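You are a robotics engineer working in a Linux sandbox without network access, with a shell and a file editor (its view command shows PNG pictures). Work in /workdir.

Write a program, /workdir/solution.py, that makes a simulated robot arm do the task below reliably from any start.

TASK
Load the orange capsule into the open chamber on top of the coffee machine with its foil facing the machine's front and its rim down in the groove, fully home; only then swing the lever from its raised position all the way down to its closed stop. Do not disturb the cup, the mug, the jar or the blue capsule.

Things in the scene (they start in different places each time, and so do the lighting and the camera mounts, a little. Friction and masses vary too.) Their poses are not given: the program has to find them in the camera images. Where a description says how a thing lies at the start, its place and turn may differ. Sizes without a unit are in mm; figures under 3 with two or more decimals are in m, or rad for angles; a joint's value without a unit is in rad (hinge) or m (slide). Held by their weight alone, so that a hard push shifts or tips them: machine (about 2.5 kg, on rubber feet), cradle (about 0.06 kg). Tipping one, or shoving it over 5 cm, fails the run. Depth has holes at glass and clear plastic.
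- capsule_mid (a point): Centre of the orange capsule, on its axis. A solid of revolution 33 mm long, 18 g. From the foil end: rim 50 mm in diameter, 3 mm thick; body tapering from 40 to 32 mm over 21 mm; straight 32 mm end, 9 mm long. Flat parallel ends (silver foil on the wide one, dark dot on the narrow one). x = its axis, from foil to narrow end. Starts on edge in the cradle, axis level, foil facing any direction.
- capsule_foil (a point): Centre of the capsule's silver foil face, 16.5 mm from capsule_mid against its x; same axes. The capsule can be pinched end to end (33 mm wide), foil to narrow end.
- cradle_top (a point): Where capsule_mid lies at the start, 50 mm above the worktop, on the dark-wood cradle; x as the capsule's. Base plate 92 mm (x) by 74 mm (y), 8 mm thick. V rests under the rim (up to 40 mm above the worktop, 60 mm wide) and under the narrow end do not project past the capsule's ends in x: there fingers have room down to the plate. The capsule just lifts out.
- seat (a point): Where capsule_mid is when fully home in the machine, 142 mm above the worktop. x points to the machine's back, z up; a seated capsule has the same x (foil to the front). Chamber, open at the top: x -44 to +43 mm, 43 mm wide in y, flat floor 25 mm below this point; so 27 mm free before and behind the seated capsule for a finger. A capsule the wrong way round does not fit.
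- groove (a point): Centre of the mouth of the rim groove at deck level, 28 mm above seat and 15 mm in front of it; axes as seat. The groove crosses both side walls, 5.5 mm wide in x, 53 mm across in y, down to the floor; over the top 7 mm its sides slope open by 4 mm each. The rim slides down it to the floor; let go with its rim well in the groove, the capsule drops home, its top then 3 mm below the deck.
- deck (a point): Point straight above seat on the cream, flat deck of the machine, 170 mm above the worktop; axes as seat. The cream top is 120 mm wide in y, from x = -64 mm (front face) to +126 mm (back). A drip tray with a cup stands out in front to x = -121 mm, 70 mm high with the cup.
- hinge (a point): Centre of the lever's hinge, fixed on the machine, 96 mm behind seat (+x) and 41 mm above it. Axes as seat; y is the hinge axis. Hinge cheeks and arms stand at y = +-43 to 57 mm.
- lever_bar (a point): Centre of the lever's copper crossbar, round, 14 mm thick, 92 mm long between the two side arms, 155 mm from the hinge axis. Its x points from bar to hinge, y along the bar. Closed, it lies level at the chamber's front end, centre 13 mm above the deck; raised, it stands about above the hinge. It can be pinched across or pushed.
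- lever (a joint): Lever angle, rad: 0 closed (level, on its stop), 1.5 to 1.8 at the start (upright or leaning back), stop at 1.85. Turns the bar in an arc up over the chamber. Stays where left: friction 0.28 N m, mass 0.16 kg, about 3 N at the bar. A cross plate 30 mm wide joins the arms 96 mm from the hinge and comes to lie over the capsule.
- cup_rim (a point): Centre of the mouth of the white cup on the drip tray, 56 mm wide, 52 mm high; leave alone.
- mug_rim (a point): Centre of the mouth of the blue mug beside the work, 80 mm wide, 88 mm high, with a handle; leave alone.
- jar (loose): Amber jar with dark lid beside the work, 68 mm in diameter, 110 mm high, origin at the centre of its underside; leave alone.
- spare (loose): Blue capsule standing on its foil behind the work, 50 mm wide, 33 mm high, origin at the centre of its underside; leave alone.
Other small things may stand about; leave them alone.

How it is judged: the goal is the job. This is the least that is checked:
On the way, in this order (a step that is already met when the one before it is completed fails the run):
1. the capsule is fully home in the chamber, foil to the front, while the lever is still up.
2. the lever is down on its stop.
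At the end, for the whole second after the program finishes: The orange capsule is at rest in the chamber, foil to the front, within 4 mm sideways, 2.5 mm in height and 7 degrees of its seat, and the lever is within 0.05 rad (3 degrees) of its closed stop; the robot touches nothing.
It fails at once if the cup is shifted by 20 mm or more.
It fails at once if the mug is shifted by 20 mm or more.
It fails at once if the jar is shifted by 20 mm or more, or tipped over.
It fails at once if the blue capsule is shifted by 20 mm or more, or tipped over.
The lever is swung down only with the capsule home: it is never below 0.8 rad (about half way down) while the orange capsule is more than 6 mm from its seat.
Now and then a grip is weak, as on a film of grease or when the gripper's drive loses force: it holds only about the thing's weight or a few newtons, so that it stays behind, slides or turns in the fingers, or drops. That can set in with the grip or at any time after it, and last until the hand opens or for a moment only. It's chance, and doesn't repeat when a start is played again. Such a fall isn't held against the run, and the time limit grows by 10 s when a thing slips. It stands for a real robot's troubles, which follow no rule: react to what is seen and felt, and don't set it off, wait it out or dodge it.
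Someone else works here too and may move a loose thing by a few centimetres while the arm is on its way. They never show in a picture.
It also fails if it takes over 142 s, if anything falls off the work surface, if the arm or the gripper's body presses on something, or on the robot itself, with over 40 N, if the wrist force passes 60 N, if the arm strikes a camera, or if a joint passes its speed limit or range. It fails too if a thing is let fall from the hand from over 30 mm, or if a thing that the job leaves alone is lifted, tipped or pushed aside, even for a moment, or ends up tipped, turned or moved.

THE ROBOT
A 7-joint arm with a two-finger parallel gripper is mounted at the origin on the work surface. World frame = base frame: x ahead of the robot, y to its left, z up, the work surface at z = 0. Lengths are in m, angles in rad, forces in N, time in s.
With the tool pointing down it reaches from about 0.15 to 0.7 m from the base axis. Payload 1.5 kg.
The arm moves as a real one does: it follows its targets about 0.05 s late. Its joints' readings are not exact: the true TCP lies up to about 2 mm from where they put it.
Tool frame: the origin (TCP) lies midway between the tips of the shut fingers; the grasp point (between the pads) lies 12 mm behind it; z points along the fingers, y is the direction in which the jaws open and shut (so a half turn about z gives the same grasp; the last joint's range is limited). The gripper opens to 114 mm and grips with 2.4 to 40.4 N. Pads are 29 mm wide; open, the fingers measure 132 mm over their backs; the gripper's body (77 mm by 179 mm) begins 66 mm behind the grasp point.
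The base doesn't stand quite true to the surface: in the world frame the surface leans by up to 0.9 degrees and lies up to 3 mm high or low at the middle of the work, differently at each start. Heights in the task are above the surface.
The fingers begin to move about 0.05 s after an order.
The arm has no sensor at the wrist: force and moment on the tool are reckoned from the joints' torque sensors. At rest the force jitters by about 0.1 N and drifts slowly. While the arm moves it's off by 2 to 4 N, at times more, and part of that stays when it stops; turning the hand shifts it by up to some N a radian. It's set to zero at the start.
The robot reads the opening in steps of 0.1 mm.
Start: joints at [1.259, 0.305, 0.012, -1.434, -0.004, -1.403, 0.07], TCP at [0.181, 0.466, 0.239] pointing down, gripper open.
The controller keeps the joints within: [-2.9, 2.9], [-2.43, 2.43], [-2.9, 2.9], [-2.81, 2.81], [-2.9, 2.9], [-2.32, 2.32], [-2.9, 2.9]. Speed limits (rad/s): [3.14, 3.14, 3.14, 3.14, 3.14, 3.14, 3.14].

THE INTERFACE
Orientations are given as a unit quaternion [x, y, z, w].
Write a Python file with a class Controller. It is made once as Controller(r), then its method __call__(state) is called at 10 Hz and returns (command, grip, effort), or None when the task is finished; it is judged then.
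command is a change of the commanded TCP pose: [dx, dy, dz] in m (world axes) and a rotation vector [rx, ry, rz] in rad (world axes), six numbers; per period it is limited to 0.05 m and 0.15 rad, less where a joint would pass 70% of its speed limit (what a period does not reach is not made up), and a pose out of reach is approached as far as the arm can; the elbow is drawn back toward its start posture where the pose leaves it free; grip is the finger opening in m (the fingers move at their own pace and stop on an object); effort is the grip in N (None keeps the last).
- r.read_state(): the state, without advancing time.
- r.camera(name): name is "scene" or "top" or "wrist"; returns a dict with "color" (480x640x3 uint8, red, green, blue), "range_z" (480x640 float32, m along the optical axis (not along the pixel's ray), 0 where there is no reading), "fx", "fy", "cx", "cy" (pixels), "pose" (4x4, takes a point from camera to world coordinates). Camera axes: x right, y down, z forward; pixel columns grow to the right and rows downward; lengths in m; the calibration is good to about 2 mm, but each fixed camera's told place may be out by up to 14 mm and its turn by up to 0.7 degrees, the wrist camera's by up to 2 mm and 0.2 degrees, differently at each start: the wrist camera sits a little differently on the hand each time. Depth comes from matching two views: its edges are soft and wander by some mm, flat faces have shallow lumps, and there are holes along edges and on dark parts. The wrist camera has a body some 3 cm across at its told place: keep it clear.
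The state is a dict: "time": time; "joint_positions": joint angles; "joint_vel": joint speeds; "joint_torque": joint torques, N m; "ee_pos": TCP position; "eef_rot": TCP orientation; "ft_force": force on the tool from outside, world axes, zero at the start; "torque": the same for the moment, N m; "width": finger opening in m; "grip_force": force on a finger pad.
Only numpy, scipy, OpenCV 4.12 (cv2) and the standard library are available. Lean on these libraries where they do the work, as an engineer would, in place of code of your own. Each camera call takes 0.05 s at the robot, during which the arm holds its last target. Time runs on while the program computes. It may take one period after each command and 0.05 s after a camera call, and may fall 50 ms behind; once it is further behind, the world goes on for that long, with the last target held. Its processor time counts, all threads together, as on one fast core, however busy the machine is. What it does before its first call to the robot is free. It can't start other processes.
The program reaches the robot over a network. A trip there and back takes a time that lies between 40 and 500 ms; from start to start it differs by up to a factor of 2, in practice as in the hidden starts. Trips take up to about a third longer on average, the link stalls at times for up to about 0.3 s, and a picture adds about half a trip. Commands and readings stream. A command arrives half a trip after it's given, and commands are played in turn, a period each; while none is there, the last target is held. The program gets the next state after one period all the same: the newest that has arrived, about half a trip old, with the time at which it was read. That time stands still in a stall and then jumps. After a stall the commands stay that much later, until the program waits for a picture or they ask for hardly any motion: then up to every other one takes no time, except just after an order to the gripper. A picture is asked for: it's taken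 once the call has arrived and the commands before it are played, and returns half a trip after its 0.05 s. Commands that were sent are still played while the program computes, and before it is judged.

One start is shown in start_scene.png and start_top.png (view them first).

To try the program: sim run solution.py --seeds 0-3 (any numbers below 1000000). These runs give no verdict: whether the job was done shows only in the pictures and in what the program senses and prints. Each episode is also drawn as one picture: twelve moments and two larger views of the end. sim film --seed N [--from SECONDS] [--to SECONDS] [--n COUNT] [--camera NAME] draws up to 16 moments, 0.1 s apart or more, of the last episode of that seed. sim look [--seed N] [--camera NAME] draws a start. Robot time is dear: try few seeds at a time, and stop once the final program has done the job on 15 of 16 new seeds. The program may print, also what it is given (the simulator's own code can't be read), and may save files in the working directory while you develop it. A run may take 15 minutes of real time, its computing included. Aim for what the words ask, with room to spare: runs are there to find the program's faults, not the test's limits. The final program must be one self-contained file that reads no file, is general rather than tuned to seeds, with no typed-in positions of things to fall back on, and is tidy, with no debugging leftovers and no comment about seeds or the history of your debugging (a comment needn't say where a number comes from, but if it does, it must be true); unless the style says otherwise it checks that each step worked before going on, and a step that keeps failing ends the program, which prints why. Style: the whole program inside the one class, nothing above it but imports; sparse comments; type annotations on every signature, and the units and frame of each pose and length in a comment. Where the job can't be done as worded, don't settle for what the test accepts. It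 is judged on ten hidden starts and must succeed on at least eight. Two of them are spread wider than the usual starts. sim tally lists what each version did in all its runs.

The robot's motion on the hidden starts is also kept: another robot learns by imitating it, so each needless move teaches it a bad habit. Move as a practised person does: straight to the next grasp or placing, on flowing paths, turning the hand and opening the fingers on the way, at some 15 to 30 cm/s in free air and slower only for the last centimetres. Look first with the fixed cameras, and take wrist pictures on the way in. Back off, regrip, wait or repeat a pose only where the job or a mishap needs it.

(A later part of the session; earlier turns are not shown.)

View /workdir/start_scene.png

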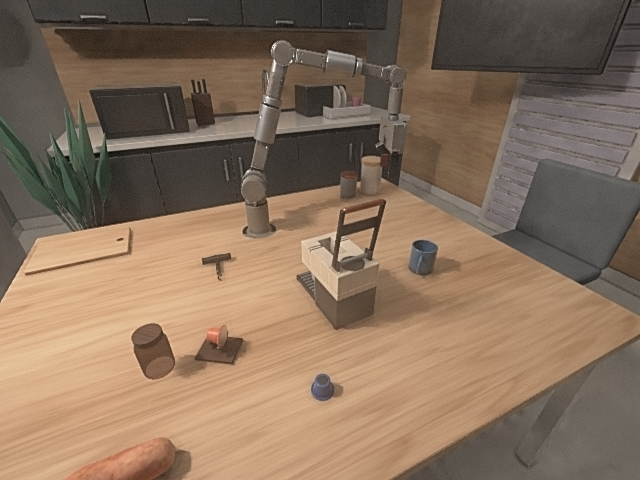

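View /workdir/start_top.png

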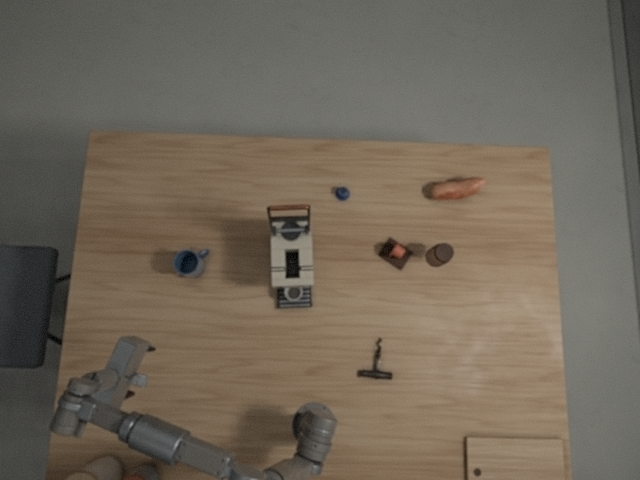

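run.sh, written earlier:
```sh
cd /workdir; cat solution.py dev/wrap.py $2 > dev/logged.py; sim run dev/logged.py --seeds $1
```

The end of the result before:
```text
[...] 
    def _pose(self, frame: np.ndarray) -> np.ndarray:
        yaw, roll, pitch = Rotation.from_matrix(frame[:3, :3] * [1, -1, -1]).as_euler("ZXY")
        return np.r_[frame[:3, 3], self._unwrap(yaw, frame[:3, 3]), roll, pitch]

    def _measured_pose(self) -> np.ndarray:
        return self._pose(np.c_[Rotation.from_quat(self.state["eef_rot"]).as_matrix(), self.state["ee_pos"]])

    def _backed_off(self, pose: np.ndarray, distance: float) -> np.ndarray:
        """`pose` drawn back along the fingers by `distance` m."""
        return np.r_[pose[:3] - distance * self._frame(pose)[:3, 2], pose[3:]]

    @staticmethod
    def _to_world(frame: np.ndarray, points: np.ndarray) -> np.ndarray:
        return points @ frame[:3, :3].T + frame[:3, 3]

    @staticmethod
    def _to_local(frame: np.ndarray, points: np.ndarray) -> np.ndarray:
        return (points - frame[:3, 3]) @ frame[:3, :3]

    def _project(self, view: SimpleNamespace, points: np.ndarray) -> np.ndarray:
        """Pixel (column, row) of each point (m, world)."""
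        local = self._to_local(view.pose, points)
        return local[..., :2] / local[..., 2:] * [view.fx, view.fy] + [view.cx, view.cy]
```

```bash
cd /workdir; cat > /tmp/e.py <<'E'
from ed import *
rep("        floor = min(0.006, at_start - 0.003, at_goal - 0.003)  # m\n","")
rep('''                shortfall = max(shortfall, want - gap if gap > floor else np.inf,
                                0.0 if self._reachable(pose) else 0.02)''','''                grazes = gap < min(0.006, want - 0.004)
                shortfall = max(shortfall, np.inf if grazes else want - gap, 0.0 if self._reachable(pose) else 0.02)''')
rep("            wanted = np.minimum(0.04,","            # m of room wanted, less near an end that is itself close to something\n            wanted = np.minimum(0.04,")
rep('''        capsule = self._glimpse()
        if capsule is None:
            yield from self._travel(self.home)''','''        capsule = self._glimpse()
        elsewhere = capsule is not None and np.linalg.norm(capsule[0] - self.target[:3]) > 0.04
        if self.opening == 0.0 and self.state["width"] > 0.002 and not elsewhere:
            yield from self._set_down()
            capsule = self._glimpse()
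        if capsule is None:
            yield from self._travel(self.home)''')
meth('_reposition','''
    def _reposition(self, centre: np.ndarray, axis: np.ndarray) -> Generator:
        """Takes a capsule whose ends can't be reached by its sides and lays it on a free spot."""
        grasp, laid = self._plan_reposition(centre, axis)
        self.opening = self.WIDE_OPENING
        yield from self._travel(self._backed_off(grasp, 0.06), last=[grasp])
        yield from self._pinch()
        if self.state["width"] > 0.025:
            yield from self._travel(laid + 0.03 * self.UP, [self._backed_off(grasp, 0.04)], [laid],
                                    lambda: self.state["width"] < 0.025)
        yield from self._let_go(self.WIDE_OPENING)
        return "the capsule had to be laid down afresh"

    def _set_down(self) -> Generator:
        """Puts a capsule that hangs askew in the fingers on a free spot."""
        spots = self._free_spots(self.target[:3], self._obstacles())
        if not spots:
            raise RuntimeError("there is no free spot for the capsule")
        laid = np.r_[spots[0], self._loading_yaw(self.side), 0.0, 0.0]
        yield from self._travel(laid + 0.04 * self.UP, last=[laid])
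        yield from self._let_go(self.WIDE_OPENING)

    def _let_go(self, opening: float) -> Generator:
        self.opening = opening
        yield from self._hold(4)
        yield from self._move([self._backed_off(self.target, 0.06)], self.NEAR)
''')
rep('''            self.opening = grasp.opening
            yield from self._hold(4)
            yield from self._move([above], self.NEAR)
''','''            yield from self._let_go(grasp.opening)
''')
rep("    OVER_BAR = np.array([0.0, 0.0, 0.036, 0.0, 0.0, 0.0])  # pose offset from there, m, world\n","    OVER_BAR = 0.036  # m higher, they pass over the bar\n")
rep("    TRIES = 6\n","    TRIES = 6\n    UP = np.array([0.0, 0.0, 1.0, 0.0, 0.0, 0.0])  # change of pose per m of rise, world\n")
rep("arc[0] + self.OVER_BAR,","arc[0] + self.OVER_BAR * self.UP,")
rep("angle: float, offset: np.ndarray | float = 0.0) -> float:","angle: float, rise: float = 0.0) -> float:")
rep("reaches the bar at `angle`, the pose shifted by `offset`.","reaches `rise` m above the pushing pose for `angle`.")
rep("self._push_pose(angle, lean) + offset,","self._push_pose(angle, lean) + rise * self.UP,")
rep("self._over_chamber() + [0, 0, 0.04, 0, 0, 0]","self._over_chamber() + 0.04 * self.UP")
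rep('''            if held is None or not self._holding():
                return "the capsule slipped from the fingers"
            self._locate_machine(view)
            # Heights of the capsule's centre above the seat; a leaning rim would bind lower down.''','''            self._locate_machine(view)
            if held is None or not self._holding() or abs(held[0]) > 0.006:
                return "the capsule slipped in the fingers"
            # The capsule's centre, m above the seat; a leaning rim would bind lower down.''')
rep('return "the capsule slipped from the fingers"','return "the capsule slipped in the fingers"')
rep('''            if not self._holding():
                break
''','''            if self.state["width"] < self.LENGTH - 0.003:
                break  # it may have dropped home
''')
rep('''        offset = self._to_local(self.machine, fit[0])
''','''        offset = self._to_local(self.machine, fit[0])  # m, machine frame
''')
rep('''            return "the capsule is not fully home"
''','''            return "the capsule is not fully home"
        print(f"The capsule is home, seen {1000 * np.linalg.norm(offset):.1f} mm from its seat.")
''')
rep('print("The capsule is home and the lever is closed.")','print(f"The lever is closed, seen at {self.lever:.3f} rad.")')
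rep("        bar = self._on_lever(self.lever, self.LEVER)\n","        bar = self._on_lever(self.lever, self.LEVER)  # m, machine frame\n")
rep('''        view = SimpleNamespace(name=name, **self.robot.camera(name))
        self.state = self.robot.read_state()
        reached = self._measured_pose()
''','''        for _ in range(2):
            view = SimpleNamespace(name=name, **self.robot.camera(name))
            self.state = self.robot.read_state()
            reached = self._measured_pose()
            if np.all(np.abs(reached - self.target) < [0.005] * 3 + [0.03] * 3):
                break
        else:
            self.target = reached  # what the arm's limits cut from a command is not made up
''')
rep('''        if not np.allclose(reached, self.target, rtol=0, atol=[0.009] * 3 + [0.04] * 3):
            self.target = reached  # what the arm's limits cut from a command is not made up
''','')
meth('_locate_machine','''
    def _locate_machine(self, view: SimpleNamespace) -> None:
        """Sets the machine frame from the deck's shape in depth, then from its edges in colour."""
        if self.machine is None:
            solid = cv2.morphologyEx(self._at_deck_height(view).astype(np.uint8), cv2.MORPH_OPEN, np.ones((3, 3)))
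            count, labels, stats, _ = cv2.connectedComponentsWithStats(solid)
            if count < 2:
                raise RuntimeError("the machine is not in sight")
            centre = view.points[labels == 1 + stats[1:, cv2.CC_STAT_AREA].argmax()].mean(axis=0)
            headings, cell = np.arange(-np.pi, np.pi, 0.06), 0.003
        else:
            centre = self.machine[:3, 3]
            headings = np.arctan2(self.machine[1, 0], self.machine[0, 0]) + np.linspace(-0.12, 0.12, 9)
            cell = 0.002
        place = self._fit_deck_edges(view, self._match_deck(view, centre, headings, cell), 1.5 * cell)
        if view.name == "wrist":
            self.clutter[:, :2] += place[:2] - centre[:2]  # it shared the top camera's error
            self.machine_seen_closely = True
        self.machine = self._deck_frame(view, place)
        self.machine[:3, 3] -= self.DECK * self.machine[:3, 2]

    def _at_deck_height(self, view: SimpleNamespace) -> np.ndarray:
        return view.valid & (np.abs(view.height - self.DECK_HEIGHT) < 0.008)

    def _deck_frame(self, view: SimpleNamespace, place: Sequence[float]) -> np.ndarray:
        """Frame of the deck over the seat; `place` is its x, y (m, world) and heading."""
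        x, y, heading = place
        tilt = Rotation.from_rotvec([view.plane[1], -view.plane[0], 0])
        frame = np.eye(4)
        frame[:3, :3] = (tilt * Rotation.from_rotvec([0, 0, heading])).as_matrix()
        frame[:3, 3] = x, y, view.plane @ [x, y, 1] + self.DECK_HEIGHT
        return frame

    def _match_deck(self, view: SimpleNamespace, centre: np.ndarray, headings: np.ndarray, cell: float) -> np.ndarray:
        """The deck's place near `centre` (m, world), from depth, on a grid of `cell` m."""
        def grid(half: float) -> np.ndarray:
            line = np.arange(-round(half / cell), round(half / cell) + 1) * cell
            return np.dstack([*np.meshgrid(line, line), np.zeros((len(line), len(line)))])

        lower = view.valid & (view.height < self.DECK_HEIGHT - 0.012)
        evidence = self._at_deck_height(view).astype(np.float32) - lower
        x, y, _ = np.moveaxis(grid(0.09), 2, 0)  # m, deck frame
        template = np.where((x > -0.064) & (np.abs(y) < 0.06), 1.0, -1.0).astype(np.float32)
        template[(x > -0.044) & (x < 0.043) & (np.abs(y) < 0.0215)] = -2.0
        field, matches = grid(0.18), []
        for heading in headings:
            points = self._to_world(self._deck_frame(view, [*centre[:2], heading]), field)
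            seen = cv2.remap(evidence, self._project(view, points).astype(np.float32), None, cv2.INTER_LINEAR)
            _, score, _, (column, row) = cv2.minMaxLoc(cv2.matchTemplate(seen, template, cv2.TM_CCORR))
            matches.append((score, *points[row + len(x) // 2, column + len(x) // 2, :2], heading))
        score, *place = max(matches)
        if score < 0.3 * np.abs(template).sum():
            raise RuntimeError(f"the {view.name} camera does not show the machine's deck")
        return np.array(place)

    def _fit_deck_edges(self, view: SimpleNamespace, rough: np.ndarray, doubt: float) -> np.ndarray:
        """The deck's place, within about `doubt` m of `rough`, at which its edges show best."""
        def sample(image: np.ndarray, place: np.ndarray, points: np.ndarray) -> np.ndarray:
            pixels = self._project(view, self._to_world(self._deck_frame(view, place), points))
            return map_coordinates(image, pixels.T[::-1], order=1, mode="nearest")

        # Points (m, deck frame) and normals toward the cream side: along the groove's dark slopes,
        # and along the chamber's edge nearer the camera, behind which the dark floor shows.
        eye = self._to_local(self._deck_frame(view, rough), view.pose[:3, 3])
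        near = np.sign(eye[1])
        edges = [([-0.015 + way * gap, wall * y, 0], [way * out, 0, 0])
                 for way, wall, (gap, out), y in product((1, -1), (1, -1), ((0.0065, 1), (0.003, -1)),
                                                         np.linspace(0.03, 0.056, 12))]
        edges += [([x, near * 0.0215, 0], [0, near, 0])
                  for x in np.linspace(-0.038, 0.036, 75) if abs(x + 0.015) > 0.009]
        spots, normals = np.array(edges).transpose(1, 0, 2)
        pixel = np.linalg.norm(eye) / view.fx  # m
        grey = cv2.GaussianBlur(view.color[..., 1].astype(np.float32), (0, 0), max(0.0006 / pixel, 0.3))
        higher = view.valid & (view.height > self.DECK_HEIGHT + 0.012)
        shown = sample(cv2.dilate(higher.astype(np.float32), np.ones((11, 11))), rough, spots) == 0
        step = normals[shown] * np.clip(pixel, 0.001, 0.002)
        pairs = np.vstack([spots[shown] + step, spots[shown] - step])
        signs = np.repeat([-1.0, 1.0], shown.sum())

        def dullness(place: np.ndarray) -> float:
            return float(signs @ sample(grey, place, pairs))

        shifts = np.linspace(-doubt, doubt, 7)
        start = min((rough + [dx, dy, 0] for dx, dy in product(shifts, shifts)), key=dullness)
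        simplex = start + np.vstack([np.zeros(3), np.diag([0.001, 0.001, 0.02])])
        return minimize(dullness, start, method="Nelder-Mead",
                        options={"initial_simplex": simplex, "xatol": 2e-4, "fatol": 5.0}).x
''')
rep('''    SEAT_HEIGHT = 0.142  # m above the worktop
    DECK = 0.028  # m, machine frame z''','''    SEAT_HEIGHT, DECK_HEIGHT = 0.142, 0.170  # m above the worktop
    DECK = DECK_HEIGHT - SEAT_HEIGHT  # m, machine frame z''')
rep("view.height > self.SEAT_HEIGHT + self.DECK + 0.01","view.height > self.DECK_HEIGHT + 0.01")
rep("        # m, machine frame\n        deck","        # Deck, chamber ends and edges, sides, ends, corners, tray and cup; m, machine frame.\n        deck")
rep("        worktop, wood, orange, foil = (0.0, 1.0), (0.0, 0.4), (1.0, 0.7), (0.0, 0.8)\n","        worktop, wood, orange, foil = (0.0, 1.0), (0.0, 0.4), (1.0, 0.7), (0.0, 0.8)  # redness, brightness\n")
rep("            face, rim, neck,","            # Outlines in m from the capsule's centre, world axes.\n            face, rim, neck,")
rep("    LEVER, BAR_RADIUS = 0.155, 0.007  # m\n","    LEVER, BAR_RADIUS = 0.155, 0.007  # m; LEVER is from hinge to bar\n")
rep("        self.opening = self.PICK_OPENING\n        self.machine:","        self.opening = self.PICK_OPENING  # m, commanded\n        self.machine:")
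E
PYTHONPATH=dev python3 /tmp/e.py; awk 'length>120{print FILENAME": "FNR}' solution.py
cat > dev/t5.py <<'E'
from off import *
E=[]
for f in glob.glob('data*/r*_[0-9]*.pkl'):
    d=pickle.load(open(f,'rb')); c=Controller(None); c.state=d['st']; E.append(np.r_[abs(c._measured_pose()-d['target']),f[-6:-4] in('00','01')])
E=np.array(E); print(len(E),np.percentile(E[E[:,6]==0],[50,95,100],axis=0),E[E[:,6]==1].max(0))
c,v=load(3964,4); c._locate_machine(v); c.lever=1.532
g,l=c._plan_reposition(c._to_world(c.machine,np.array([.002,0,.0206])),c.machine[:3,:3]@[.805,0,-.593]); print(c._to_local(c.machine,g[:3]),g,l)
c.opening=.076; print(len(c._route(c.target,c._backed_off(g,.06))),len(c._route(c._backed_off(g,.04),l+.03*c.UP)))
E
python3 dev/t5.py; OMP_NUM_THREADS=1 python3 dev/t4.py | tail -12
cat > dev/askew.py <<'E'
Logged=Controller
class Controller(Logged):
    done=False
    def _fit_held_capsule(s,v):
        o=super()._fit_held_capsule(v)
        if not s.done: s.done=True; return o+[0.01,0,0]
        return o
E
sh dev/run.sh 1 dev/askew.py
```

```text
207 [[0.0006 0.0007 0.0005 0.0047 0.0015 0.0007 0.    ]
 [0.0026 0.0048 0.0028 0.0135 0.0054 0.0042 0.    ]
 [0.0027 0.0064 0.0037 0.0264 0.0074 0.009  0.    ]] [0.0042 0.0025 0.003  0.0014 0.0059 0.0052 1.    ]
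[ 0.4801 -0.0554  0.142 ] [-0.066   0.1404 -0.092 ] 1.65 lean 0.03 21 0.02 [0.  0.3] 0.066
[ 0.6334 -0.0448  0.142 ] [ 0.0259  0.1528 -0.092 ] 1.69 lean 0.5 21 0.02 [0.  0.3] 0.066
[0.6112 0.0538 0.142 ] [-0.0159 -0.1499 -0.092 ] 1.76 lean 0.45 21 0.001 [ 0.  -0.3] 0.066
[0.5115 0.2636 0.142 ] [ 0.3659 -0.2865 -0.092 ] 1.65 lean 0.23 9 0.037 [0. 0.] 0.066
[0.6014 0.2613 0.142 ] [ 0.0382 -0.5047 -0.092 ] 1.55 lean 0.55 20 0.035 [0. 0.] 0.066
[ 0.3263 -0.0746  0.142 ] [ 0.0396  0.1431 -0.092 ] 1.52 lean 0.0 21 0.031 [0.  0.3] 0.066
[ 0.3262 -0.1877  0.142 ] [ 0.1645  0.2709 -0.092 ] 1.6 lean 0.0 11 0.034 [0. 0.] 0.066
0 [[ 0.0066  0.0168  0.0013 12.     14.    ]
 [ 0.0094  0.0385  0.0358 25.     24.    ]
 [ 0.4048  0.2132  0.041  34.     33.    ]
 [ 1.6322  0.5581  0.041  39.     37.    ]]
seed 1: ran (30.91 s, 1.28 s of it while the program computed)
  peaks (forces smoothed over 0.04 s; joint_speed as a share of its limit): {'wrist_N': 14.11, 'joint_speed': 0.35}
  printed:
    key 7824
    0.9 machine [0.4807 0.1156 0.1439] 0.3155
    0.9 lever 1.581
    0.9 survey [ 0.5522 -0.0873  0.0502] [ 0.9848 -0.1736  0.    ]
    5.2 capsule (array([ 0.5545, -0.0963,  0.0485]), array([ 0.9867, -0.1619, -0.0129]))
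    9.5 held [-0.0001 -0.0029 -0.0189] side 1.0 w 0.0329 lean 0.075
    9.5 machine [0.489  0.0913 0.1409] 0.3156
    Not loaded yet: the capsule slipped in the fingers.
    14.9 capsule (array([ 0.3305, -0.0507,  0.0215]), array([ 0.9015,  0.2991, -0.3128]))
    15.5 capsule (array([ 0.3304, -0.0508,  0.0215]), array([ 0.9025,  0.2877, -0.3205]))
    16.9 capsule (array([ 0.3308, -0.0509,  0.022 ]), array([ 0.9079,  0.2849, -0.3077]))
    21.1 held [-0.0009 -0.0003 -0.0062] side 1.0 w 0.0349 lean 0.075
    21.1 machine [0.4891 0.0913 0.1409] 0.3162
    24.9 machine [0.4883 0.0911 0.1411] 0.3152
    24.9 lever 1.547
    24.9 capsule in machine mm [-0.9 -0.6  0.3] [ 0.9997  0.002  -0.024 ]
    The capsule is home, seen 1.1 mm from its seat.
    29.4 lever 0.007
    The lever is closed, seen at 0.007 rad.
seed 1 drawn, picture: /workdir/pics/film_40_1.png
1 run
Traceback (most recent call last):
  File "/workdir/dev/t5.py", line 7, in <module>
    g,l=c._plan_reposition(c._to_world(c.machine,np.array([.002,0,.0206])),c.machine[:3,:3]@[.805,0,-.593]); print(c._to_local(c.machine,g[:3]),g,l)
        ~~~~~~~~~~~~~~~~~~^^^^^^^^^^^^^^^^^^^^^^^^^^^^^^^^^^^^^^^^^^^^^^^^^^^^^^^^^^^^^^^^^^^^^^^^^^^^^^^^^
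  File "/workdir/solution.py", line 345, in _plan_reposition
    raise RuntimeError("there is no room for the hand around the capsule")
RuntimeError: there is no room for the hand around the capsule
```

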